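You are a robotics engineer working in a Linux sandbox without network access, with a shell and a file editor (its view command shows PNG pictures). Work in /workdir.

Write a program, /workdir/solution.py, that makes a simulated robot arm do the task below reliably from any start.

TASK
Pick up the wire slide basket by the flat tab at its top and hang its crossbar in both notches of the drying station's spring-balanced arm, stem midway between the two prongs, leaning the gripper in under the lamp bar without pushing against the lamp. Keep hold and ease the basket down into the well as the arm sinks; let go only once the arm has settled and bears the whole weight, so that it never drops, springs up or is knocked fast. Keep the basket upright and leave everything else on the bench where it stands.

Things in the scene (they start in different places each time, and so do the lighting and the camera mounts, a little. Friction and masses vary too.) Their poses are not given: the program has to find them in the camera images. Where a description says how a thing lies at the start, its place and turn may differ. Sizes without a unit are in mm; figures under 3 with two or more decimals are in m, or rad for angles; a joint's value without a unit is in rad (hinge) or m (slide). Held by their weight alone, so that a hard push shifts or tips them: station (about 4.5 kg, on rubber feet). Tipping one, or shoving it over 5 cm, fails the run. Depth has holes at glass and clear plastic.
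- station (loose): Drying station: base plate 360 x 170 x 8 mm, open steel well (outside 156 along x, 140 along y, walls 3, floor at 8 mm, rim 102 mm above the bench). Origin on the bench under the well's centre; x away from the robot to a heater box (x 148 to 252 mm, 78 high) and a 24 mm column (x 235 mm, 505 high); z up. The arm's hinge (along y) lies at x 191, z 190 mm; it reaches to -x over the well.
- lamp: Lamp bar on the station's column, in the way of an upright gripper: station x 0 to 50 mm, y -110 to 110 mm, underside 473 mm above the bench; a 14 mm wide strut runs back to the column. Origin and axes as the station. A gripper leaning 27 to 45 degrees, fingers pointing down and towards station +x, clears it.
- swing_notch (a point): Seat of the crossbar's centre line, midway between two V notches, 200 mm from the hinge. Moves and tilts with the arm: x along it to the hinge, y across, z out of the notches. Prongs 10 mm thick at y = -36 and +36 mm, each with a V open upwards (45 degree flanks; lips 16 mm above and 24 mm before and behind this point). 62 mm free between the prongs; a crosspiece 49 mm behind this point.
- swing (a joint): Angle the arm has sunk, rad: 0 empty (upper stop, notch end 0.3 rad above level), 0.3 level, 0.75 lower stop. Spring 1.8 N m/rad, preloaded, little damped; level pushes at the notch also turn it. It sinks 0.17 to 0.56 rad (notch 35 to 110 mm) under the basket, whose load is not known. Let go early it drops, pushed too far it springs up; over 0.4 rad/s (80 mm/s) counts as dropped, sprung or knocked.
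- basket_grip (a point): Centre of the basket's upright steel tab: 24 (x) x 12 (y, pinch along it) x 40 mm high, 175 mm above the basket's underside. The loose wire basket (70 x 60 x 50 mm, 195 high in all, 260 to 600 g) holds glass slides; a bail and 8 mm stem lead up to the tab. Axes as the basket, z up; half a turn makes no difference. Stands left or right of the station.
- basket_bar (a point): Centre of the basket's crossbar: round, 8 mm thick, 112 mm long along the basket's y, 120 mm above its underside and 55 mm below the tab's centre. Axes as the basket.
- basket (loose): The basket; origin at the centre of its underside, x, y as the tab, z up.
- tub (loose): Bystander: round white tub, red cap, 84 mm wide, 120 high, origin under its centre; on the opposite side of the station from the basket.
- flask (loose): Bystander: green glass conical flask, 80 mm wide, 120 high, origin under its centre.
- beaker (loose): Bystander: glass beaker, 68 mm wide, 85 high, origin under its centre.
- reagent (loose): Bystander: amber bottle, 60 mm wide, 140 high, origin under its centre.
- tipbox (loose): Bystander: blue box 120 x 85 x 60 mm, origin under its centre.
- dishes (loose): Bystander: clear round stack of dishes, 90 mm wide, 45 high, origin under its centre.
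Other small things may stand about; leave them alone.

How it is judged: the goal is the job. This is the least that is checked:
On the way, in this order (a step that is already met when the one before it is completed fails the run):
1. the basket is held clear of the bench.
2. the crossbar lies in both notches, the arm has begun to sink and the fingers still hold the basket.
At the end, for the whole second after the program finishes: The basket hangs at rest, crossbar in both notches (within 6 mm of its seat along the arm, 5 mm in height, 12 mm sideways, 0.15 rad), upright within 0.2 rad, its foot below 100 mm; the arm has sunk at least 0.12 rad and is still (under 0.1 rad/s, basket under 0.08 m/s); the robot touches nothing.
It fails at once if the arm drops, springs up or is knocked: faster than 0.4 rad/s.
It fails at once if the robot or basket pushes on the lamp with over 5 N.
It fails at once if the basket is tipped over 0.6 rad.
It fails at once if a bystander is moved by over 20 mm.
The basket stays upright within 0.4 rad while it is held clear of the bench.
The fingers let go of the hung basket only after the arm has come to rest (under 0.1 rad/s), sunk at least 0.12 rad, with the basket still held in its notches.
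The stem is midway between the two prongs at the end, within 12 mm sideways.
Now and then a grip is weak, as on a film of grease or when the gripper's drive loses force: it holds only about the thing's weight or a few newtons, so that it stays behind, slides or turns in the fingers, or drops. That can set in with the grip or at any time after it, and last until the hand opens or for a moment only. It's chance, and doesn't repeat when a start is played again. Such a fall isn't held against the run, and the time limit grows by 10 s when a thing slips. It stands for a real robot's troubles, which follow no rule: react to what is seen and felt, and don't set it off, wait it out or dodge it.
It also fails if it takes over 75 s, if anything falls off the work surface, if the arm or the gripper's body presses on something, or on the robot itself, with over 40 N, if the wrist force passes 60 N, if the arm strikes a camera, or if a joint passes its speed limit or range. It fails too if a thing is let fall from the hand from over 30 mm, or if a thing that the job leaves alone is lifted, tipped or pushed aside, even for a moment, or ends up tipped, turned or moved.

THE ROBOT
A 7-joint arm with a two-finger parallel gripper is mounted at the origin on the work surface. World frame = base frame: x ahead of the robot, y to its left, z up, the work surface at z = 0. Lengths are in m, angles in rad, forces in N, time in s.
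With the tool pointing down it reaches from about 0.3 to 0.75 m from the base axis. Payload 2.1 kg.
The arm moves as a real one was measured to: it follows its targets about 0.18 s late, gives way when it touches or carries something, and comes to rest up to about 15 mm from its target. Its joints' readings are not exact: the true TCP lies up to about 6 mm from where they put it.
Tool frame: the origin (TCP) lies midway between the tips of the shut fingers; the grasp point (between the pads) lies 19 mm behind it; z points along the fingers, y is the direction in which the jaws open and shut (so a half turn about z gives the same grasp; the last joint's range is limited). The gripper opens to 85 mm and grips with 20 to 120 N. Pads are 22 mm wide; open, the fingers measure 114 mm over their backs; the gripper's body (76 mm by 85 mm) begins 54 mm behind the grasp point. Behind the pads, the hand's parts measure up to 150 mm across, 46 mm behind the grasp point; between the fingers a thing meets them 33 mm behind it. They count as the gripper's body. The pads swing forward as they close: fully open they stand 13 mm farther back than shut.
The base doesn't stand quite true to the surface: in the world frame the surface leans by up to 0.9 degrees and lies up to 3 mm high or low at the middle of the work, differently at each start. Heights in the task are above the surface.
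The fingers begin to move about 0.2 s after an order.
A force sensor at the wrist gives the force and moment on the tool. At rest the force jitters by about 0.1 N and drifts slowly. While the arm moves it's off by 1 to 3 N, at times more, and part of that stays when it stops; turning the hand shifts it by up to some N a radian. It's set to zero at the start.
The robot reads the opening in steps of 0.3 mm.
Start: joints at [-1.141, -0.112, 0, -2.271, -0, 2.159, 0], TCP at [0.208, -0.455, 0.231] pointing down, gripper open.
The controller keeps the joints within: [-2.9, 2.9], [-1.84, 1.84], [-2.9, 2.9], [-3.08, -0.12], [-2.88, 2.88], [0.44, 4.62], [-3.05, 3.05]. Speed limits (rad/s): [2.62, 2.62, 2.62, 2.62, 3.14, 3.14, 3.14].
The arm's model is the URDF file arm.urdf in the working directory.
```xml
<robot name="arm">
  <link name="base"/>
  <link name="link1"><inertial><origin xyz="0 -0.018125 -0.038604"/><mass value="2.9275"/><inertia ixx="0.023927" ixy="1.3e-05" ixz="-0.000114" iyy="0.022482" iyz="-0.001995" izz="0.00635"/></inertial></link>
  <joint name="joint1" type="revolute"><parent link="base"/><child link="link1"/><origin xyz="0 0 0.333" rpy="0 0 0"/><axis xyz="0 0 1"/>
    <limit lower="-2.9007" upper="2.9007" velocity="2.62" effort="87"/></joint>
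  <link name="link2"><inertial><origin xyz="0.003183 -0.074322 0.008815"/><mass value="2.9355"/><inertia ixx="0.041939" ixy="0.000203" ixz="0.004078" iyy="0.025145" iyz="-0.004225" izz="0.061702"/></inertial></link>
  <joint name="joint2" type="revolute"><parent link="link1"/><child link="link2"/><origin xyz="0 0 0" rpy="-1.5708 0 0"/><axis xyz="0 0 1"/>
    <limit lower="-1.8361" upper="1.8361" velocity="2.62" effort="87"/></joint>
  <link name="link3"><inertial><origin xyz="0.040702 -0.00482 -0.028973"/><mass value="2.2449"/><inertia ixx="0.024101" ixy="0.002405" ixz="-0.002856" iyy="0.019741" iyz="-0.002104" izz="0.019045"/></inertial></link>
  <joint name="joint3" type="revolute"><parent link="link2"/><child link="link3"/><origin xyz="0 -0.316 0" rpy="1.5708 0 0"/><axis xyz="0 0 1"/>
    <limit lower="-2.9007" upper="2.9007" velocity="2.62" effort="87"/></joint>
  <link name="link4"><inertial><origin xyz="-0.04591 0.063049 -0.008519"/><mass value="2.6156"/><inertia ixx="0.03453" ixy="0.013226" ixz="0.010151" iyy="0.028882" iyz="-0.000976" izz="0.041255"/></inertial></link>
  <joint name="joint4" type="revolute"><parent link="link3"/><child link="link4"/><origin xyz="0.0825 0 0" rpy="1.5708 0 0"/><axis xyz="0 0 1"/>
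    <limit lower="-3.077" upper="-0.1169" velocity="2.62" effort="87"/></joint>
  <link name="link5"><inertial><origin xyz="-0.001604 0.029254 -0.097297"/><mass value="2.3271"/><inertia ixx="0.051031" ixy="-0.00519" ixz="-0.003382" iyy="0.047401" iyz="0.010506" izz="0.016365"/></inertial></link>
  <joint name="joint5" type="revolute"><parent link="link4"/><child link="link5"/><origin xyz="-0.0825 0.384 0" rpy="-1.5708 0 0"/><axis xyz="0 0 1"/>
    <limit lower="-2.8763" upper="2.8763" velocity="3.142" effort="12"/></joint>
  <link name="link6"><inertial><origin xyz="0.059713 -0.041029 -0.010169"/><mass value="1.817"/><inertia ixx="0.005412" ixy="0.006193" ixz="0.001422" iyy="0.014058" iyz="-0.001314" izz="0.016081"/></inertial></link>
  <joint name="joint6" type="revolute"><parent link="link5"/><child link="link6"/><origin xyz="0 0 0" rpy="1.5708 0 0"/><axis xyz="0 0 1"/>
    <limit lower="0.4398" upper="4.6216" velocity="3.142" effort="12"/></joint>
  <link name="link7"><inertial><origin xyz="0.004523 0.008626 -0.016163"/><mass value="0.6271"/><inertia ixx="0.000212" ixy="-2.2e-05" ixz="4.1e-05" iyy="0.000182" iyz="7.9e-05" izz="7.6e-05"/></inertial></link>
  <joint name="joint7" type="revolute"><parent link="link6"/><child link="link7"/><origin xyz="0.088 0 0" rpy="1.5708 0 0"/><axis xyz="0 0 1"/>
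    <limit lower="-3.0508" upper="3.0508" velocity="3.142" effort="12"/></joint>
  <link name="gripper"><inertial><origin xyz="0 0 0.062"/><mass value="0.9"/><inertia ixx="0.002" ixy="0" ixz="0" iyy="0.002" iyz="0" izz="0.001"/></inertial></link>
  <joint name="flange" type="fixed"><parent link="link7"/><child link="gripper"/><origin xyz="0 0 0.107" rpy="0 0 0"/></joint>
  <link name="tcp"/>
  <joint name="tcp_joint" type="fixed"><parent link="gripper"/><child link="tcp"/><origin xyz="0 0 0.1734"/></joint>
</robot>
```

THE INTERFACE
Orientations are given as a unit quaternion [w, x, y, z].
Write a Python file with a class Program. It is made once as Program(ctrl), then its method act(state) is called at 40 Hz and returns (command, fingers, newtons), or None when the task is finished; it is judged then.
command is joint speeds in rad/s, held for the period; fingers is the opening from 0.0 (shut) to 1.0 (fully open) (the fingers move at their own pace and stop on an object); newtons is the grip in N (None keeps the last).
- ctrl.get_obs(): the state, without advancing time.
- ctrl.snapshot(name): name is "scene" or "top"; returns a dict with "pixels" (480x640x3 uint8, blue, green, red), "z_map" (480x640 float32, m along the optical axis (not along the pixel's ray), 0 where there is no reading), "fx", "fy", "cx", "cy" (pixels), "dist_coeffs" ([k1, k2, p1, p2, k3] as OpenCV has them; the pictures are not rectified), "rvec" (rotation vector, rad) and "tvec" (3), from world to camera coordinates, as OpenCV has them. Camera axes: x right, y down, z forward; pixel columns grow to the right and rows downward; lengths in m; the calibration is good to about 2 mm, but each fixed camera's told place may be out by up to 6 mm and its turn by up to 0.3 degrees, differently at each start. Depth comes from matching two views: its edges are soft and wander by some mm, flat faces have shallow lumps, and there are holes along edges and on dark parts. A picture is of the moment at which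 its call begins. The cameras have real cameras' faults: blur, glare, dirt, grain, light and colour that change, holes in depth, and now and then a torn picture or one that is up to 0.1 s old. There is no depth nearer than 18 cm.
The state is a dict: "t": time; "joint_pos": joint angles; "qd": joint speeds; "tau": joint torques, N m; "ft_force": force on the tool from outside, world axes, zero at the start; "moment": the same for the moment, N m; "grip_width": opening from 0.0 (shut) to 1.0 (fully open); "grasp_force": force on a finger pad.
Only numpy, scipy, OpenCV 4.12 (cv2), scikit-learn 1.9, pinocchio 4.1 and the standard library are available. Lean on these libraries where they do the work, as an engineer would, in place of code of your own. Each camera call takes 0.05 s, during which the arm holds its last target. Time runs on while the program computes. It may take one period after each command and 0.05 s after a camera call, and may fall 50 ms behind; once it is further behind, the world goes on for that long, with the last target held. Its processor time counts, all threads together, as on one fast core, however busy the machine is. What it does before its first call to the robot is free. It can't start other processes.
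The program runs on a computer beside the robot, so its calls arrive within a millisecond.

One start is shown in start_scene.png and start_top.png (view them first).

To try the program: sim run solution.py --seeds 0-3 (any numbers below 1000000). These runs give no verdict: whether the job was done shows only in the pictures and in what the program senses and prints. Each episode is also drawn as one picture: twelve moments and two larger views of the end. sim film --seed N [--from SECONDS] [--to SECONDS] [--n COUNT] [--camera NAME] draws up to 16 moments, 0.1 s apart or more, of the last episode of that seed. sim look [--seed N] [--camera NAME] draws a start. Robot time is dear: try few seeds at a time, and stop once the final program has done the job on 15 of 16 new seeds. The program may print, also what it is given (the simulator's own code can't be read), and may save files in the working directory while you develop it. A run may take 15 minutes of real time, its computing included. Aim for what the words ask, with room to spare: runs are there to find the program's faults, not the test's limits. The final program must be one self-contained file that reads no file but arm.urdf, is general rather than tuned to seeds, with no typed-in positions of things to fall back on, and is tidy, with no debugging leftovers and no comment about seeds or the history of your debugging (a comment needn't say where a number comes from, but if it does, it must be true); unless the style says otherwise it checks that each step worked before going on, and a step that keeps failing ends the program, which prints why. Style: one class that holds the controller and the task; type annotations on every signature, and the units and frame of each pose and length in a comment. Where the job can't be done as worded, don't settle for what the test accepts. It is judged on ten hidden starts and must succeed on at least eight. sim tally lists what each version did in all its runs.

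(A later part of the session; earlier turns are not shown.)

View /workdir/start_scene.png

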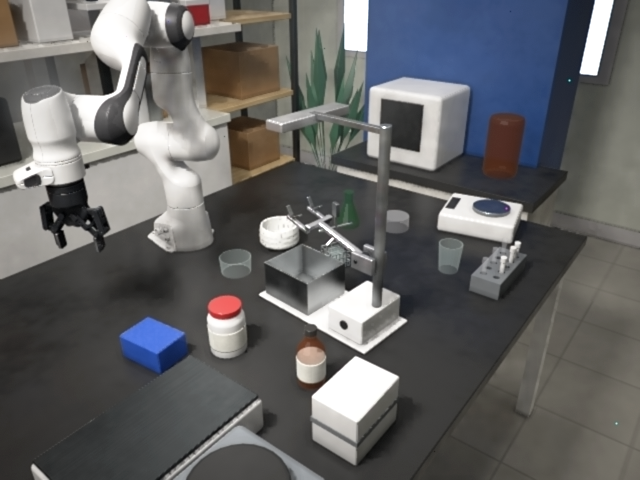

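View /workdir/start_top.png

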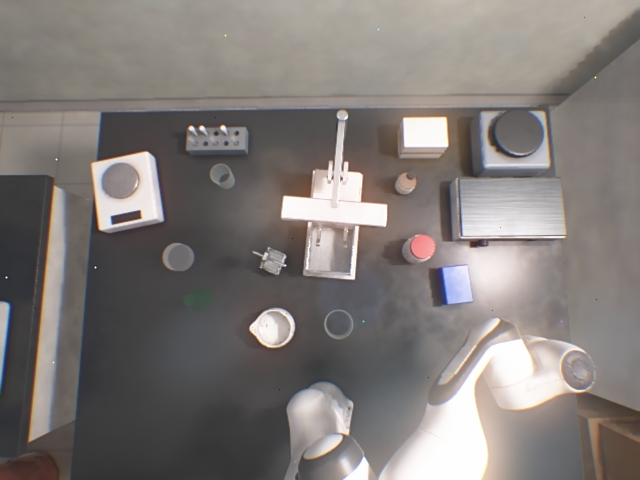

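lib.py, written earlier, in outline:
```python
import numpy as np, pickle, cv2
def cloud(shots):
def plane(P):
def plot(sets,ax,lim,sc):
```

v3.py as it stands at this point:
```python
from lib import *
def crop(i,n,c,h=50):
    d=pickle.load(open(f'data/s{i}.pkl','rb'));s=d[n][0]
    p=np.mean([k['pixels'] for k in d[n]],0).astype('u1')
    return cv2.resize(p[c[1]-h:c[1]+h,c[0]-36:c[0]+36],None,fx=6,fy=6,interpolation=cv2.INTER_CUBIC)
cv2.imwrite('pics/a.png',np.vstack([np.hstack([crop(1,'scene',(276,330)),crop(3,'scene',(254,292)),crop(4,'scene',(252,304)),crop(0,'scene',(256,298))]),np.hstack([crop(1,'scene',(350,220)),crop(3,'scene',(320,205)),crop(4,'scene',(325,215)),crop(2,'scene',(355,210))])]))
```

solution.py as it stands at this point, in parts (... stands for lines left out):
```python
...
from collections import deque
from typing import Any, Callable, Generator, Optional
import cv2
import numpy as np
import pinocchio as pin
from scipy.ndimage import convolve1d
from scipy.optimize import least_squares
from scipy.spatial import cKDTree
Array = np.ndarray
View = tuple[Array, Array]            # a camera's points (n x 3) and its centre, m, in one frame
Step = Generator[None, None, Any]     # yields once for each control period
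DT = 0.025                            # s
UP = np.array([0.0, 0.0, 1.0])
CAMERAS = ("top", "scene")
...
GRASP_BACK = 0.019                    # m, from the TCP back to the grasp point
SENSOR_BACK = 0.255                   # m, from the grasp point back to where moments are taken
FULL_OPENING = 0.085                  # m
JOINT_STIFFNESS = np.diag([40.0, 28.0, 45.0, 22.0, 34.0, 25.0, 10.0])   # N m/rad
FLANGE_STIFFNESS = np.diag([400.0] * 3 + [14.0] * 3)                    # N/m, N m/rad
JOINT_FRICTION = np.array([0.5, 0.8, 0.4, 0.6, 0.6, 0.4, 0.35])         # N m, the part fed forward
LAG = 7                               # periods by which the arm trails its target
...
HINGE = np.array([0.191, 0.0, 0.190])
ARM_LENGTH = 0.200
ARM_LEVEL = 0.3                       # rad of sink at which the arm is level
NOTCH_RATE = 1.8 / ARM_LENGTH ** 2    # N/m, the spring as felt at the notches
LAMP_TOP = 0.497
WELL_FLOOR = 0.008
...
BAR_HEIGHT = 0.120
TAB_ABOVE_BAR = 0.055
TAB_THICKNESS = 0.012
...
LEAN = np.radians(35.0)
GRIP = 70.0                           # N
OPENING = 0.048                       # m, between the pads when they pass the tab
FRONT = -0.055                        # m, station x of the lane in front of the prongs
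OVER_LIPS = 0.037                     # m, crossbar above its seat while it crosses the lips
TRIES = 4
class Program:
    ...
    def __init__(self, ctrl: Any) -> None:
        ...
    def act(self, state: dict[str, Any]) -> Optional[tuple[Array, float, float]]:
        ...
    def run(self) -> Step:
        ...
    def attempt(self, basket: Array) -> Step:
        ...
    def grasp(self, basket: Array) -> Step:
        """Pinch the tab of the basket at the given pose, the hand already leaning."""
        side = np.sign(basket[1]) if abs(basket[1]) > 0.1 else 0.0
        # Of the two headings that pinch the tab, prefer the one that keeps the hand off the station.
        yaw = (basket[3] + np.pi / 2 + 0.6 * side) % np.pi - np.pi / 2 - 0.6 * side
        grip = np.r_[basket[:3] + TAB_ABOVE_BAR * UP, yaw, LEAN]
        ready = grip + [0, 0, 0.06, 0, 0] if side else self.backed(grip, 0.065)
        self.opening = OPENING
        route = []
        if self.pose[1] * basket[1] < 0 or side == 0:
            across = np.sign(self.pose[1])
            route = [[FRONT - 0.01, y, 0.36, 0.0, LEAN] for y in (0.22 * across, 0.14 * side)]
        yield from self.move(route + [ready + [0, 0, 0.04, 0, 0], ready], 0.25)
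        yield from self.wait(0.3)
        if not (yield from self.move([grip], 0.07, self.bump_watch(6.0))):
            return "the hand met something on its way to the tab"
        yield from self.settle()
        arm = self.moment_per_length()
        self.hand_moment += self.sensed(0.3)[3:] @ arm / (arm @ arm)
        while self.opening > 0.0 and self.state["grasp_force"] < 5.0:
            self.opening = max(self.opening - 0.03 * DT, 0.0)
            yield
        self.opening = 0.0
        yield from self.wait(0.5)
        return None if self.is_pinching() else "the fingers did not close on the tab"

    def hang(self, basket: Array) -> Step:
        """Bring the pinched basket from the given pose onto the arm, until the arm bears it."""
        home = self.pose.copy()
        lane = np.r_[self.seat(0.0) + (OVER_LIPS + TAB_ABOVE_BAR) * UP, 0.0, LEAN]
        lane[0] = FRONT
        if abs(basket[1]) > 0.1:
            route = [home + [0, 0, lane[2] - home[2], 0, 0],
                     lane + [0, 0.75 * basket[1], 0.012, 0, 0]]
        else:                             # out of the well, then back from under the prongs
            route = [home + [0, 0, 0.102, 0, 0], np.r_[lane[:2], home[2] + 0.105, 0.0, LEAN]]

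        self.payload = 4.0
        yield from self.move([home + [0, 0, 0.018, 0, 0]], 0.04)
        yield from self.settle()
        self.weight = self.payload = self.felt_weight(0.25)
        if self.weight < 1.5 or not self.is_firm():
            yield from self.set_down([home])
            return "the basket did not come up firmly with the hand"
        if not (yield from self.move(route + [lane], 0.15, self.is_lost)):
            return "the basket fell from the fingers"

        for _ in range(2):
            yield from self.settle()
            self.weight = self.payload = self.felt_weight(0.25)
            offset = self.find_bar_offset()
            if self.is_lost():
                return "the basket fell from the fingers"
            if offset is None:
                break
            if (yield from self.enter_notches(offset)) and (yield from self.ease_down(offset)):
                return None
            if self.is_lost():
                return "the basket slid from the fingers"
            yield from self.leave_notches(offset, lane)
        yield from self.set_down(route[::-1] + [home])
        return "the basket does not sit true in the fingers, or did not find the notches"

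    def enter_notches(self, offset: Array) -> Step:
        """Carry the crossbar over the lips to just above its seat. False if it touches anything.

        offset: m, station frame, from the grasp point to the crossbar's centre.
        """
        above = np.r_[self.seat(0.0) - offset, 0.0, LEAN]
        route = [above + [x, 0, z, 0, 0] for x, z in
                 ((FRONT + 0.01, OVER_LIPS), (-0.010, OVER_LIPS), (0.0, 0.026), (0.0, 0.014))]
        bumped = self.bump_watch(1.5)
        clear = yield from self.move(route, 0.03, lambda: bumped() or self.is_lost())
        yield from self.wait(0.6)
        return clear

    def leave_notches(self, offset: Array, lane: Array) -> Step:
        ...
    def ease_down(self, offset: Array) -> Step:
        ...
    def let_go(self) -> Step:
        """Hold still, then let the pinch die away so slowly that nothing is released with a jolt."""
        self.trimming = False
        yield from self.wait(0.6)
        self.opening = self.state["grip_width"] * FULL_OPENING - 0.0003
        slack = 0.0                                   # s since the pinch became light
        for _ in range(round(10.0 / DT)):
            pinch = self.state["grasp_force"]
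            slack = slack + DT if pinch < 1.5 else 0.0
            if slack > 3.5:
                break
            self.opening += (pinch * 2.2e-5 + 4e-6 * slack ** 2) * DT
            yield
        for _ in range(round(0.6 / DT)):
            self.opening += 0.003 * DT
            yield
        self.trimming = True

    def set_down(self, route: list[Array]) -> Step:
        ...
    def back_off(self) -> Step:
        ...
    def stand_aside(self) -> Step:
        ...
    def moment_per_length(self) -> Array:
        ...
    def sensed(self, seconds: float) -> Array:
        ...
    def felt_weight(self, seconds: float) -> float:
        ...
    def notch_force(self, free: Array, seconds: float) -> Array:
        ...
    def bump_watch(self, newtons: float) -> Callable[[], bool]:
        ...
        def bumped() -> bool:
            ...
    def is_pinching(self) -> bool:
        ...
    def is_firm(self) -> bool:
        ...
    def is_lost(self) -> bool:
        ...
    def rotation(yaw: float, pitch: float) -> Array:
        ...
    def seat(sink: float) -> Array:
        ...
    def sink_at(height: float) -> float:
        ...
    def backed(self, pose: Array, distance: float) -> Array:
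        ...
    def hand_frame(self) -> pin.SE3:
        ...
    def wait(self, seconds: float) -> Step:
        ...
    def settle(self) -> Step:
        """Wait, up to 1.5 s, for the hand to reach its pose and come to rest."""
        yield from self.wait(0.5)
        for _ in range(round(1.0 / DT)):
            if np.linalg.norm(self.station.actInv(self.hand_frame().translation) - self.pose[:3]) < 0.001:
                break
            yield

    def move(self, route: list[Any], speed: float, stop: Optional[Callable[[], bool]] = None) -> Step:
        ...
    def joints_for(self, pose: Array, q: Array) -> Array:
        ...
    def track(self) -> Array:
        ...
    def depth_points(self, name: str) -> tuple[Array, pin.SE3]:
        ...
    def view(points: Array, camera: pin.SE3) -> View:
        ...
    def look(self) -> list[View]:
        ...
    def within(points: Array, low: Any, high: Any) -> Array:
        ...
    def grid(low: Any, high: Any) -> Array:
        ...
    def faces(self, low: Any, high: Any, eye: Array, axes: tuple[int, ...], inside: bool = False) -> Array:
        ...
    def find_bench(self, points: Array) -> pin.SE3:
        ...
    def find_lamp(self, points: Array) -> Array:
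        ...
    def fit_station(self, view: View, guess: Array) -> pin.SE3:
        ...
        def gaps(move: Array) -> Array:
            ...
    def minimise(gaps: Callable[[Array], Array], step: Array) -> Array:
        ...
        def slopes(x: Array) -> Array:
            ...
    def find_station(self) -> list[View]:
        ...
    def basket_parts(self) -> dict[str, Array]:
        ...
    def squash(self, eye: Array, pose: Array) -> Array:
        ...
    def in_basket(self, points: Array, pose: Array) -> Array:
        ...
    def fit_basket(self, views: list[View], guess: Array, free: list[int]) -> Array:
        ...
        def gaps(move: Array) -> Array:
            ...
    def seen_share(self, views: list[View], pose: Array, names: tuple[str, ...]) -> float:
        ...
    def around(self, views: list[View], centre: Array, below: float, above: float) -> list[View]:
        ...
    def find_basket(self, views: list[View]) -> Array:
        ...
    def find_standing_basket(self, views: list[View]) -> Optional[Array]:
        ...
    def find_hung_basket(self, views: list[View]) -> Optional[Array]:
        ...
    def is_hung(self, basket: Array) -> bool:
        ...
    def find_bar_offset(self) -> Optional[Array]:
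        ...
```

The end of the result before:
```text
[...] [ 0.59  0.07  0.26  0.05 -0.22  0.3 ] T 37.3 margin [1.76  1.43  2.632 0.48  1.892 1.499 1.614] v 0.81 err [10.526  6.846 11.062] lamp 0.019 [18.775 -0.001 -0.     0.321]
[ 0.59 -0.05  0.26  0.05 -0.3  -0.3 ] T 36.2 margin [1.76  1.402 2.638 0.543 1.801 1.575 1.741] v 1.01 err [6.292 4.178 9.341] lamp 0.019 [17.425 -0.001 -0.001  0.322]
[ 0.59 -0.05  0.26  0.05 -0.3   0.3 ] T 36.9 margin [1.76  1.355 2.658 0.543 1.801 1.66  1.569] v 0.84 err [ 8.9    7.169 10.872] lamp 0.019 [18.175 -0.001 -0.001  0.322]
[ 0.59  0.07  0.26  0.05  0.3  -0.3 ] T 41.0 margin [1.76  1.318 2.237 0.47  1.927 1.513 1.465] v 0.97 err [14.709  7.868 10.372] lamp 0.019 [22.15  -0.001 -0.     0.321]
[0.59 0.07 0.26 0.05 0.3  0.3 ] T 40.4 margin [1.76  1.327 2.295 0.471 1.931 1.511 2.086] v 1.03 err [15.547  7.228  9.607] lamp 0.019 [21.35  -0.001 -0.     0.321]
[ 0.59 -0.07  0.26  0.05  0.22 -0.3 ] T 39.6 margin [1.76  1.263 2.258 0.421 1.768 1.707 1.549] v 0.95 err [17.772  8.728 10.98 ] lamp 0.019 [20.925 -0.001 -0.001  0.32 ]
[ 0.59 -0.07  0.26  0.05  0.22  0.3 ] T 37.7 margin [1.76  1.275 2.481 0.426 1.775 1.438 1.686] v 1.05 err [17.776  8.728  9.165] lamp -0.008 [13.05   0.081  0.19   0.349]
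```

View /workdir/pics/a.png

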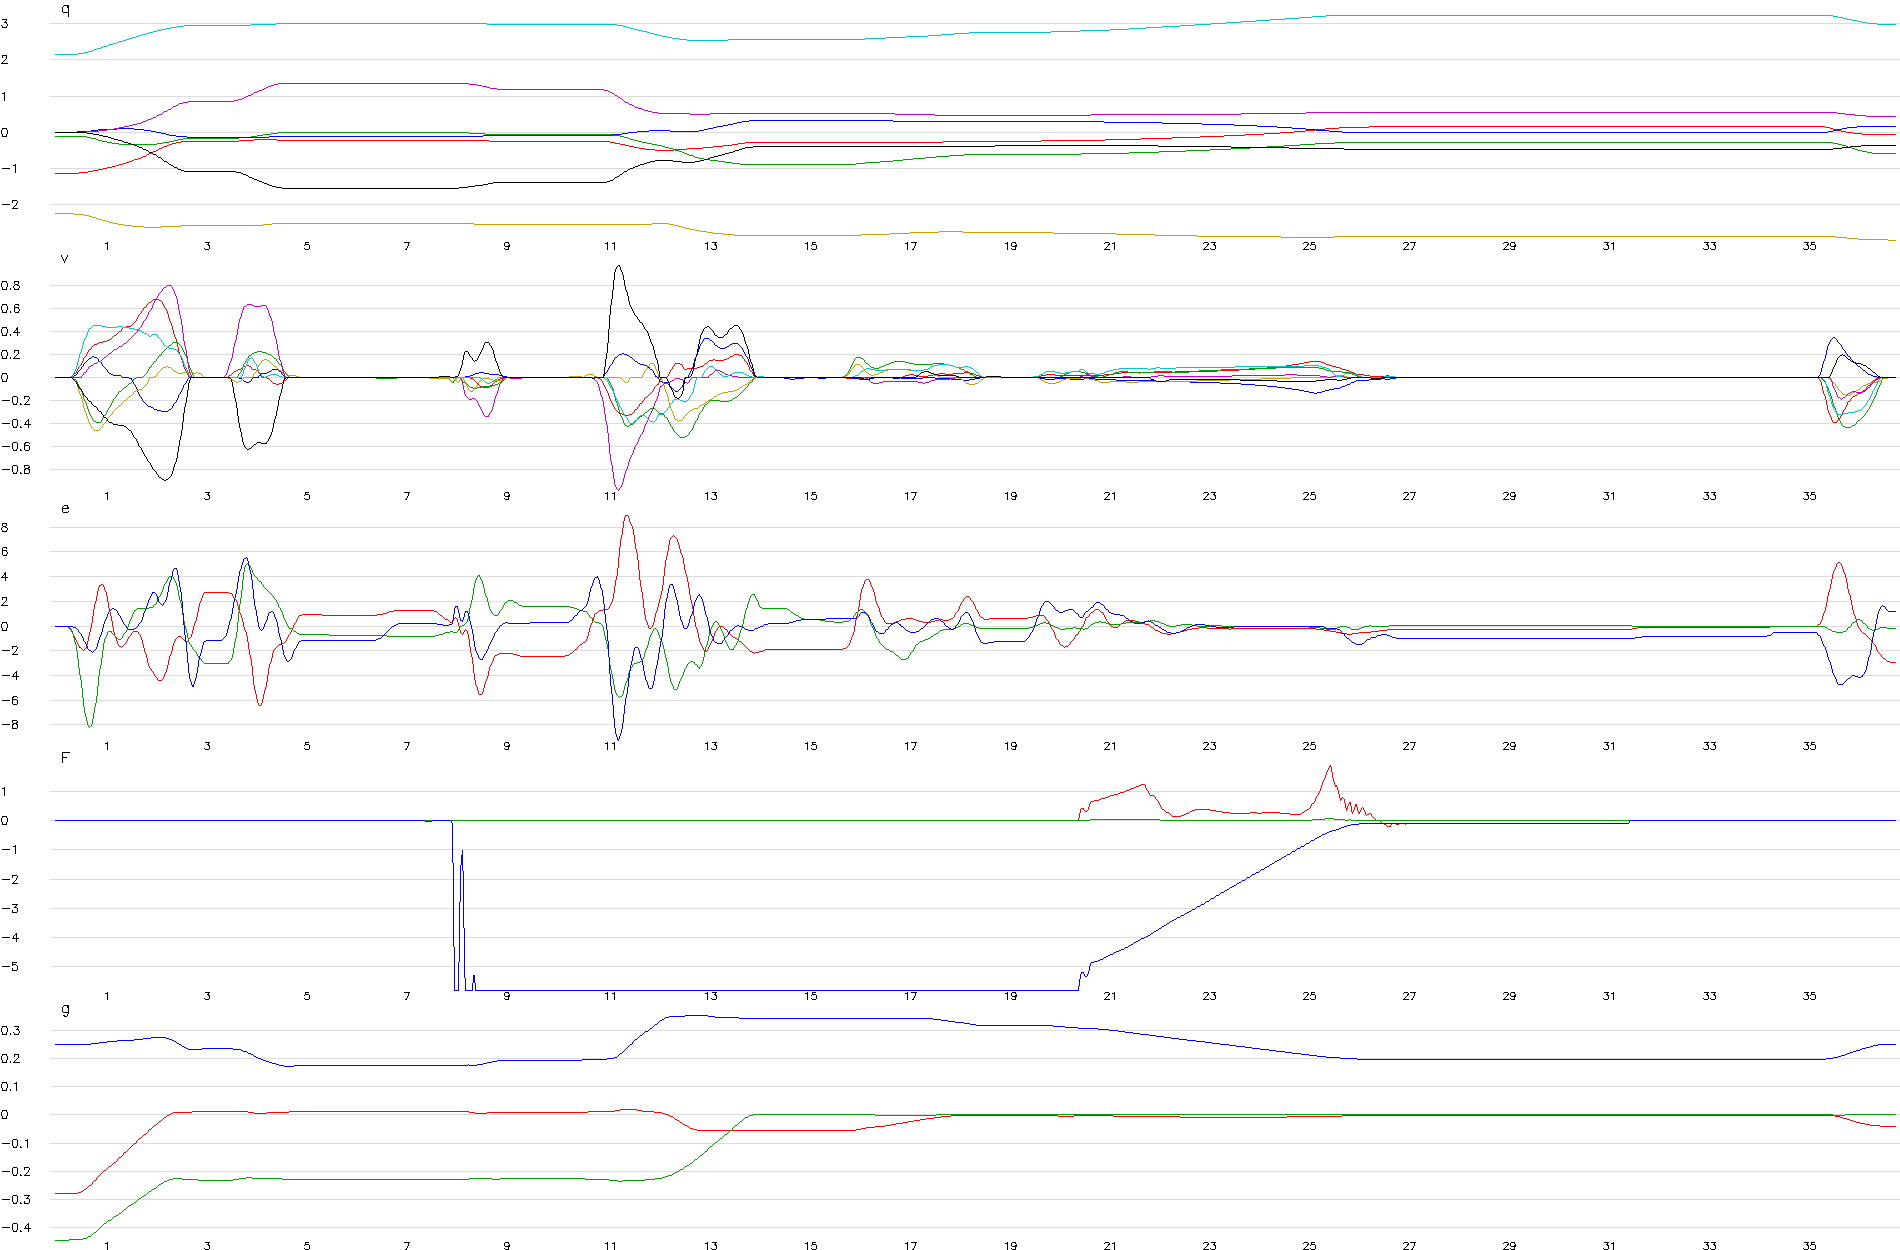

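```bash
cd /workdir; python - <<'E'
s=open('solution.py').read()
s=s.replace('''            route = [home + [0, 0, lane[2] - home[2], 0, 0],
                     lane + [0, 0.75 * basket[1], 0.012, 0, 0]]''','''            route = [home + [0, 0, 0.125, 0, 0],
                     home + [-0.025, 0.025 * np.sign(basket[1]), 0.175, 0, 0],
                     lane + [0, 0.85 * basket[1], 0.012, 0, 0]]''')
s=s.replace('''0.04)
        yield from self.settle()''','''0.04)
        yield from self.wait(0.5)''').replace('''            yield from self.settle()
            self.weight''','''            yield from self.wait(0.6)
            self.weight''').replace("self.pose[:3]) < 0.001:","self.pose[:3]) < 0.0015:")
open('solution.py','w').write(s)
E
cat > dbg_tail.py <<'E'

import pickle as _pk, os as _os
np.set_printoptions(precision=4,suppress=True,linewidth=170)
_Base=Program
class _C:
    def __init__(s,c):s.c=c;s.shots=[]
    def snapshot(s,n):
        r=s.c.snapshot(n);s.shots.append((n,r));return r
class Program(_Base):
    def __init__(s,c):
        super().__init__(_C(c));s.log=[];s.name=None;s.n=0
    def tag(s):
        g=s.task;t=[]
        while g is not None and hasattr(g,'gi_code'): t.append(g.gi_code.co_name);g=g.gi_yieldfrom
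        return '/'.join(t[2:])
    def save(s): _pk.dump(s.log,open(f'data/{s.name}_log.pkl','wb'))
    def act(s,st):
        r=super().act(st)
        if s.name is None: s.name='r%d'%(s.station.translation[0]*1e5);print('name',s.name,s.station.translation,pin.rpy.matrixToRpy(s.station.rotation))
        h=s.station.inverse()*s.hand_frame()
        if s.pose is not None: s.log.append(dict(st,p=h.translation.copy(),R=h.rotation.copy(),pose=s.pose.copy(),behind=s.behind,op=s.opening,tag=s.tag(),rd=s.readings[-1],fw=s.felt_weight(DT),W=s.weight,hm=s.hand_moment,Rs=s.station.rotation.copy()))
        if s.ctrl.shots:
            _pk.dump(dict({n:[k for m,k in s.ctrl.shots if m==n] for n in CAMERAS},st=st,to=s.to_station,station=s.station),open(f'data/{s.name}_{s.n}.pkl','wb'));s.n+=1;s.ctrl.shots.clear()
        if r is None or len(s.log)%80==0: s.save()
        return r
    def find_basket(s,v):
        b=super().find_basket(v);print('basket',b);return b
    def find_bar_offset(s):
        b=super().find_bar_offset();print('t %.1f offset'%s.state['t'],b,'fit',s.lastfit,'W %.2f'%s.weight,'F',s.sensed(.25)[:3],'hm %.3f'%s.hand_moment);return b
    def fit_basket(s,*a):
        s.lastfit=super().fit_basket(*a);return s.lastfit
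    def find_hung_basket(s,v):
        b=super().find_hung_basket(v);print('hung',b,None if b is None else (s.sink_at(b[2]),b[:3]-s.seat(s.sink_at(b[2]))));return b
    def ease_down(s,o):
        r=yield from super().ease_down(o);b=s.station.actInv(s.hand_frame().translation)+o;k=s.sink_at(b[2]);print('t %.1f eased'%s.state['t'],r,'sink %.3f'%k,'off',b-s.seat(k));return r
    def let_go(s):
        a=s.sensed(.4);yield from super().let_go();print('t %.1f residual'%s.state['t'],a-s.sensed(.3))
E
cat > mk.sh <<'E'
cat solution.py dbg_tail.py > dbg.py
E
cat > pl.py <<'E'
from lib import *
import sys
L=pickle.load(open(f'data/{sys.argv[1]}_log.pkl','rb'));a,b=(map(float,sys.argv[2:4]) if len(sys.argv)>3 else (0,99));L=[l for l in L if a<=l['t']<=b];g=lambda k:np.array([l[k] for l in L])
t=g('t');v=np.gradient(g('p'),t,axis=0)*1e3
chart(t,[('F',g('rd')[:,:3]),('M',g('rd')[:,3:]),('behind',g('behind')*1e3),('v',np.clip(v,-60,60)),('p',g('p')),('log gf',np.log10(g('grasp_force')+.01)),('w',np.clip(np.c_[g('grip_width')*85,g('op')*1e3],9,15))],sys.argv[4] if len(sys.argv)>4 else 'pics/a.png',[k.split('/')[-1] for k in g('tag')],H=200)
E
sh mk.sh; sim run dbg.py --seeds 3,5,1 || sim run dbg.py --seeds 3-5
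```

```text
seed 3: ran (46.47 s, 0.67 s of it while the program computed)
  peaks (forces smoothed over 0.04 s; joint_speed as a share of its limit): {'wrist_N': 6.51, 'joint_speed': 0.29}
  printed:
    basket [ 0.0096 -0.229   0.12   -0.1445  0.    ]
    name r47065 [ 0.4707  0.0031 -0.0009] [ 0.0012 -0.0148  0.0435]
    t 15.0 offset [-0.0016 -0.0009 -0.0557] fit [-0.0581  0.0004  0.2854  0.      0.0157] W 5.60 F [-0.1713 -0.0579 -6.0053] hm 1.423
    t 32.5 eased True sink 0.481 off [ 0.0004 -0.0001  0.    ]
    t 42.1 residual [-0.1016  0.1683 -0.3017  0.1087  0.0319 -0.141 ]
    hung [-0.0066  0.0001  0.1505  0.      0.    ] (0.498622853399563, array([-0.0015,  0.0001,  0.    ]))
    The basket hangs on the arm.
seed 5: ran (41.48 s, 0.71 s of it while the program computed)
  peaks (forces smoothed over 0.04 s; joint_speed as a share of its limit): {'wrist_N': 5.31, 'joint_speed': 0.31}
  printed:
    basket [-0.0107  0.248   0.12   -0.1362  0.    ]
    name r53388 [ 0.5339  0.0056 -0.0004] [ 0.0123  0.003  -0.1106]
    t 16.4 offset [ 0.0001  0.0002 -0.0549] fit [-0.0566 -0.0013  0.2864  0.      0.0037] W 4.16 F [-0.3078 -0.1598 -4.2712] hm 1.451
    t 25.9 eased True sink 0.327 off [ 0.0001 -0.      0.    ]
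    t 37.1 residual [ 0.2934  0.125   0.1086  0.1067 -0.0775 -0.0532]
    hung [-0.0077 -0.001   0.183   0.      0.    ] (0.3350736222491697, array([ 0.0012, -0.001 ,  0.    ]))
    The basket hangs on the arm.
seed 1: ran (41.19 s, 0.87 s of it while the program computed)
  peaks (forces smoothed over 0.04 s; joint_speed as a share of its limit): {'wrist_N': 6.69, 'joint_speed': 0.23}
  printed:
    basket [-0.0156 -0.3078  0.12   -0.3425  0.    ]
    name r57200 [ 0.572   0.0247 -0.0017] [0.0065 0.0118 0.2279]
    t 14.7 offset [ 0.0015  0.0092 -0.0525] fit [-0.0559  0.0105  0.2889  0.      0.007 ] W 5.48 F [-0.1333  0.5763 -4.935 ] hm 1.410
    t 25.6 eased True sink 0.457 off [-0.0005 -0.0002  0.    ]
    t 36.8 residual [ 0.2807  0.1814  0.1169 -0.0346 -0.0596 -0.1935]
    hung [-0.0069  0.0006  0.1609  0.      0.    ] (0.44585165723931364, array([0.    , 0.0006, 0.    ]))
    The basket hangs on the arm.
seed 1 drawn, picture: /workdir/pics/film_10_1.png
seed 3 drawn, picture: /workdir/pics/film_10_3.png
seed 5 drawn, picture: /workdir/pics/film_10_5.png
3 run
```

```bash
cd /workdir; python pl.py r47065; python pl.py r57200 0 99 pics/b.png
```

View /workdir/pics/a.png

View /workdir/pics/b.png

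View /workdir/pics/film_10_5.png

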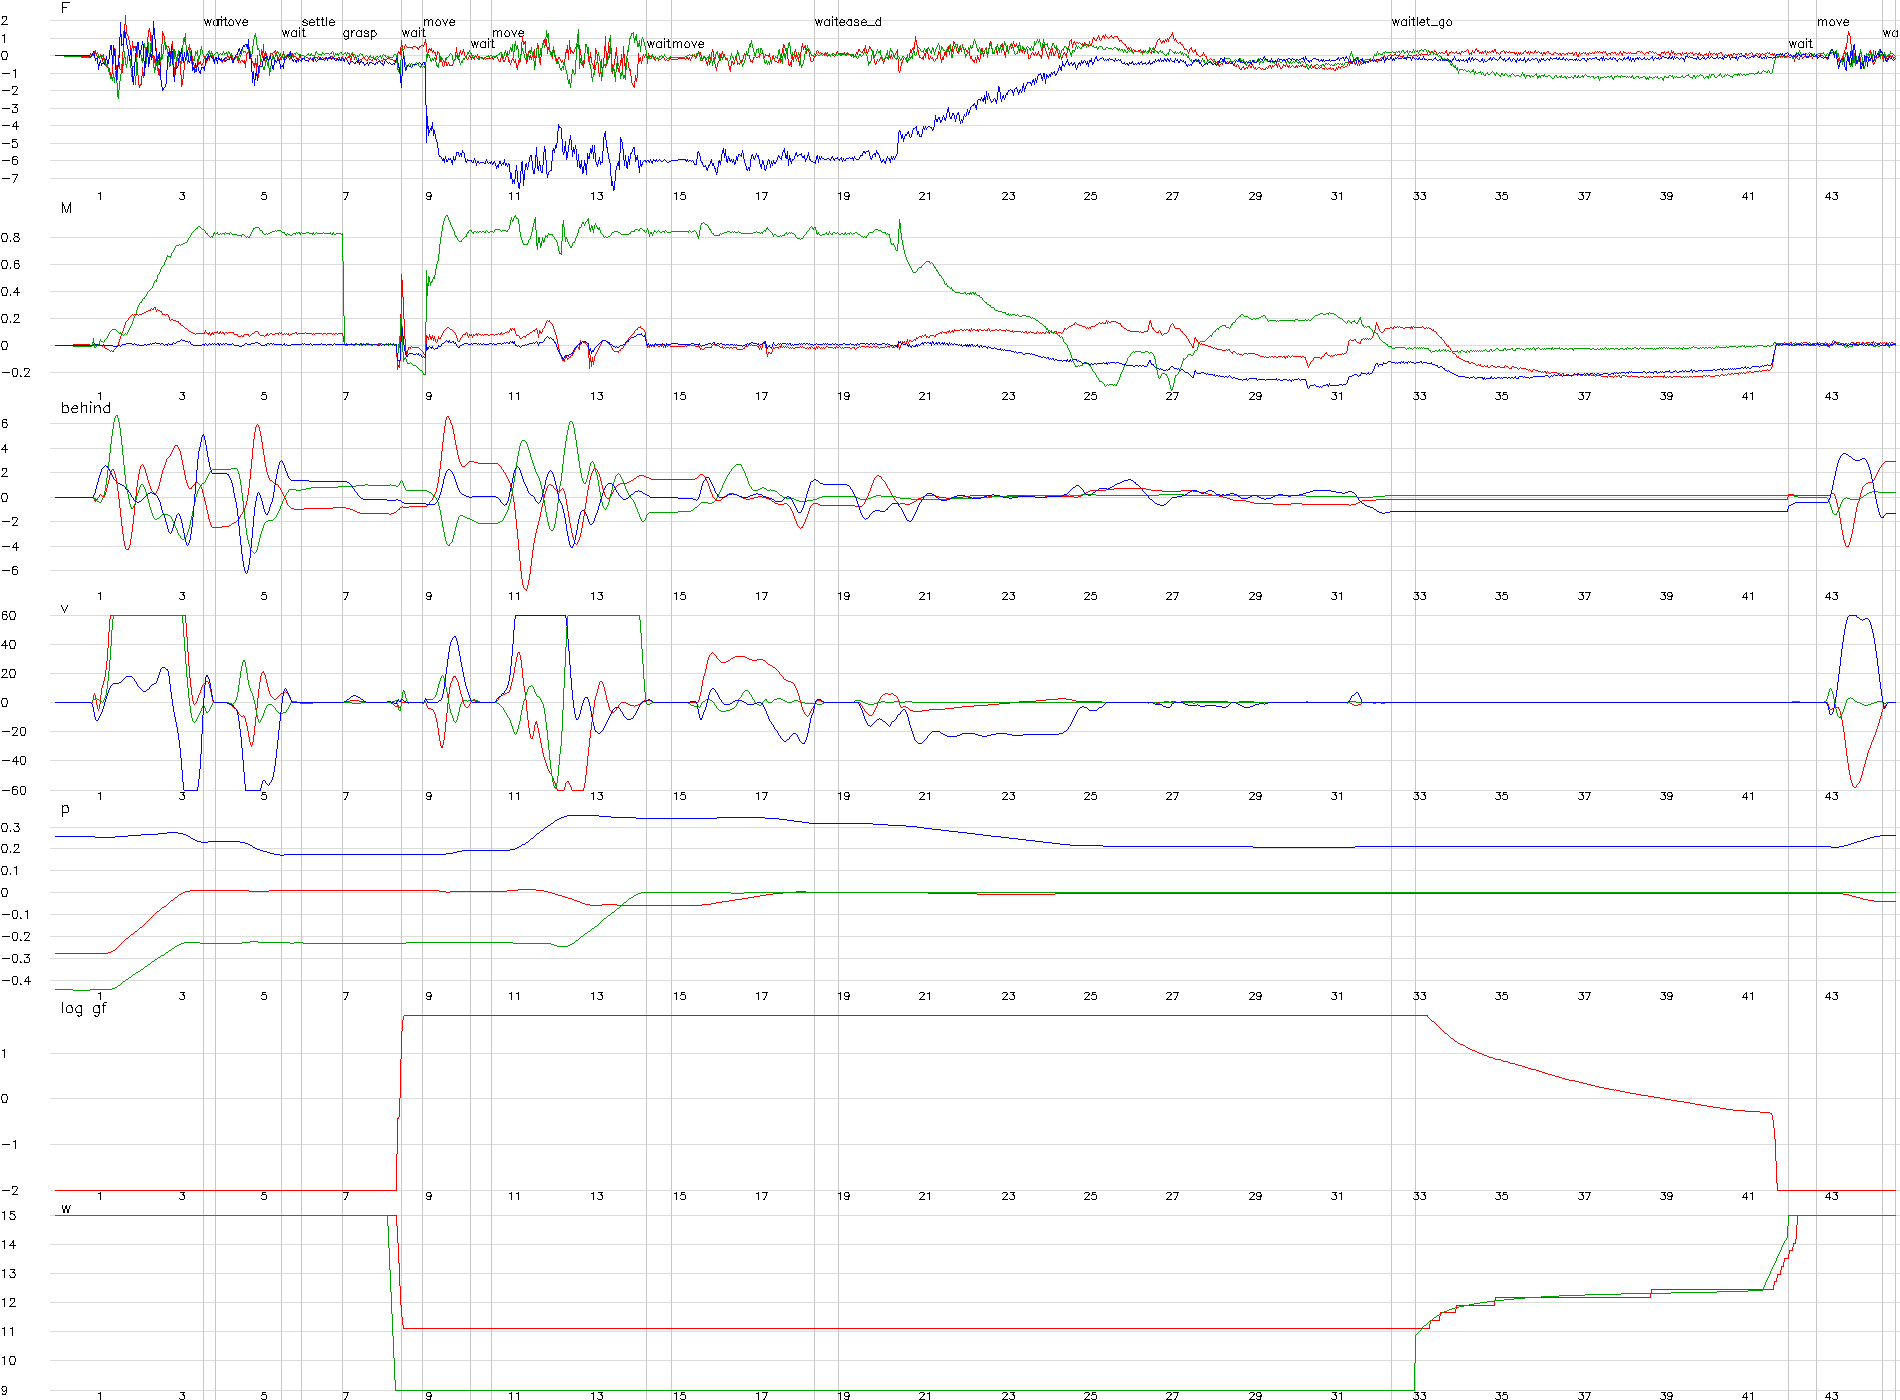

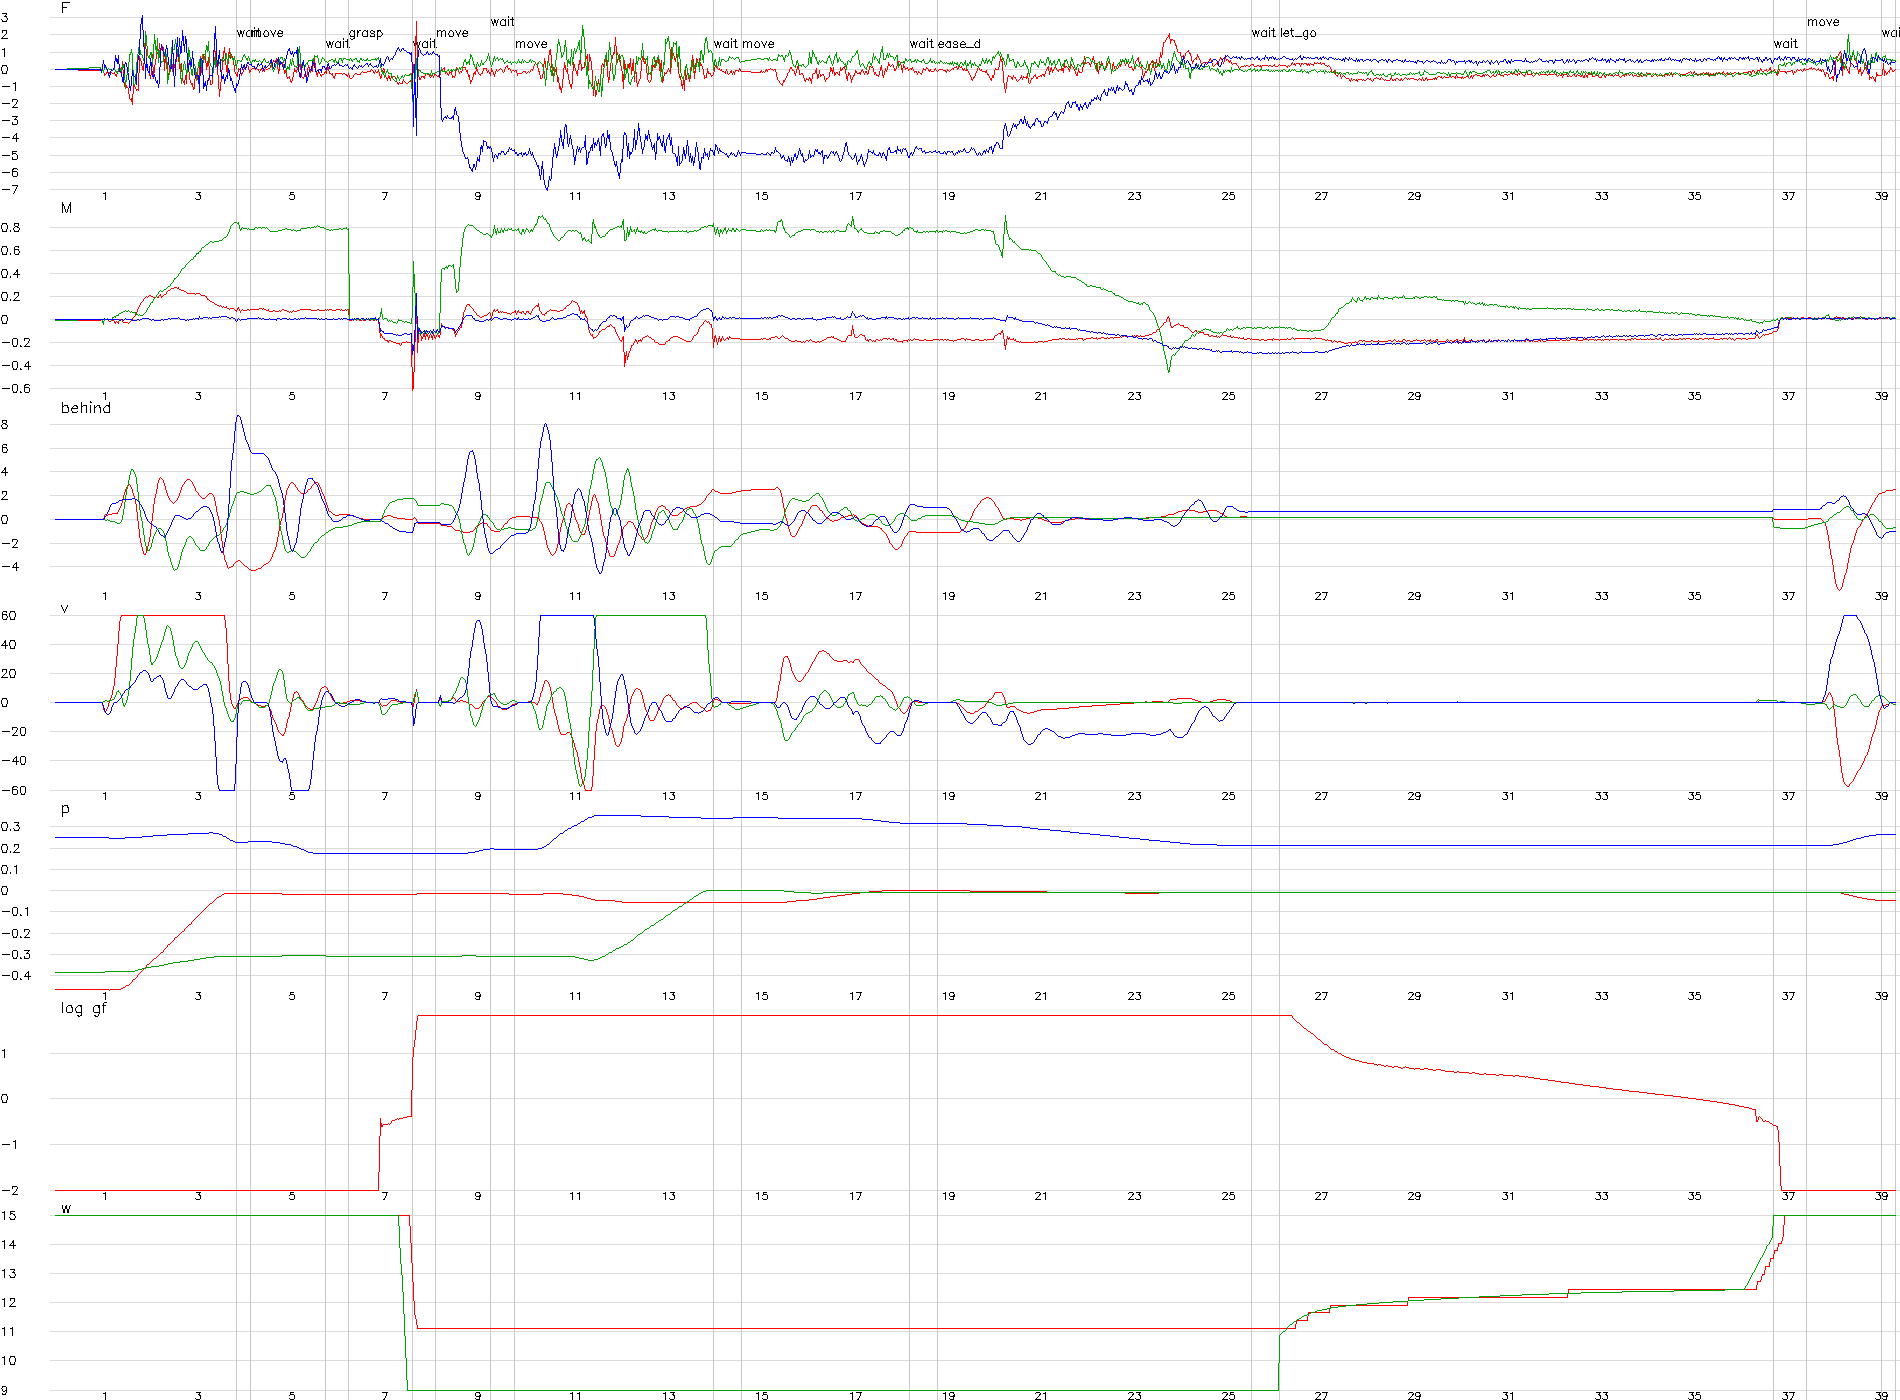

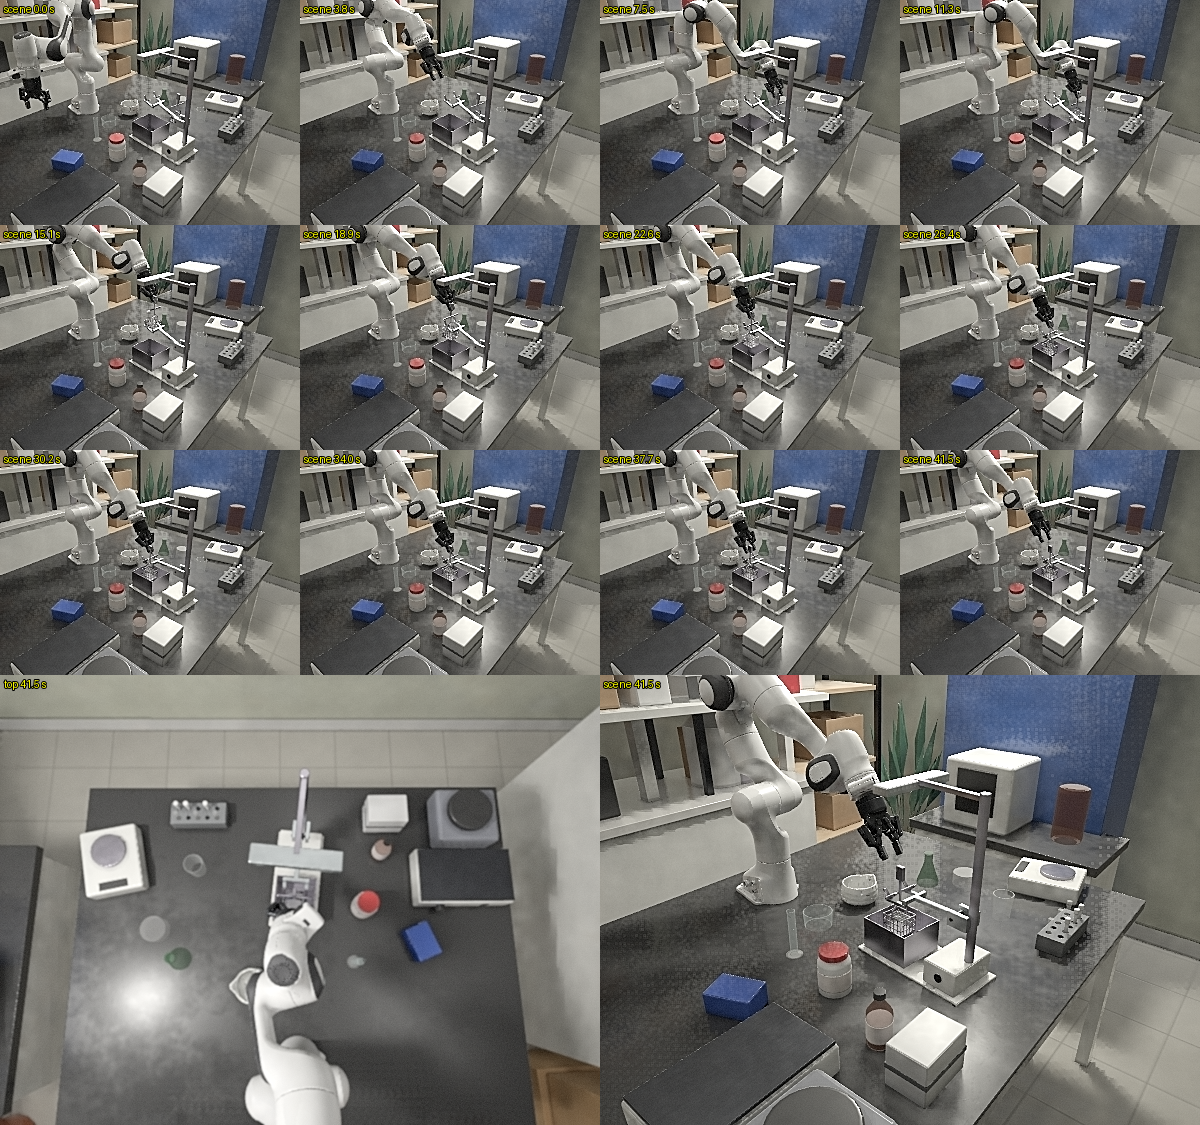

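```bash
cd /workdir; python - <<'E'
import pickle,numpy as np
np.set_printoptions(precision=2,suppress=True,linewidth=200)
for n in('r47065','r57200','r53388'):
    L=[l for l in pickle.load(open(f'data/{n}_log.pkl','rb')) if 'let_go' in l['tag']]
    op=np.array([l['op'] for l in L])[:-9]*1e3;gf=np.array([l['grasp_force'] for l in L])[9:]
    k=np.r_[30:len(op)-20:20];print(n);print(op[k]);print(gf[k]);print(np.c_[op,gf][-18:].T)
E
```

```text
r47065
[11.09 11.64 11.88 12.   12.09 12.15 12.2  12.23 12.26 12.28 12.3  12.31 12.32 12.34 12.35 12.37 12.4 ]
[53.12 21.53 11.74  7.97  6.03  4.35  3.19  2.43  1.89  1.53  1.26  1.05  0.88  0.74  0.62  0.54  0.5 ]
[[12.41 12.41 12.41 12.49 12.56 12.64 12.71 12.79 12.86 12.94 13.01 13.09 13.16 13.24 13.31 13.39 13.46 13.54]
 [ 0.48  0.48  0.48  0.4   0.28  0.18  0.08  0.01  0.    0.    0.    0.    0.    0.    0.    0.    0.    0.  ]]
r57200
[11.08 11.62 11.82 11.92 11.98 12.04 12.09 12.14 12.18 12.22 12.25 12.28 12.31 12.33 12.35 12.37 12.38 12.4  12.41 12.43]
[49.56 19.17  8.82  6.17  5.15  4.57  4.32  3.82  3.47  3.2   2.95  2.46  2.08  1.79  1.53  1.34  1.16  1.    0.85  0.68]
[[12.44 12.44 12.44 12.52 12.59 12.67 12.74 12.82 12.89 12.97 13.04 13.12 13.19 13.27 13.34 13.42 13.49 13.57]
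 [ 0.59  0.58  0.57  0.31  0.31  0.36  0.4   0.37  0.34  0.32  0.31  0.32  0.31  0.3   0.29  0.28  0.27  0.26]]
r53388
[11.1  11.63 11.83 11.9  11.95 11.98 12.01 12.04 12.07 12.09 12.12 12.14 12.17 12.19 12.2  12.22 12.23 12.25 12.26 12.28]
[49.42 18.26  7.1   3.89  3.08  2.71  2.6   2.53  2.44  2.38  2.36  2.25  1.84  1.5   1.25  1.05  0.87  0.71  0.54  0.39]
[[12.29 12.29 12.3  12.37 12.45 12.52 12.6  12.67 12.75 12.82 12.9  12.97 13.05 13.12 13.2  13.27 13.35 13.42]
 [ 0.32  0.31  0.31  0.22  0.12  0.05  0.    0.    0.    0.    0.    0.    0.    0.    0.    0.    0.    0.  ]]
```

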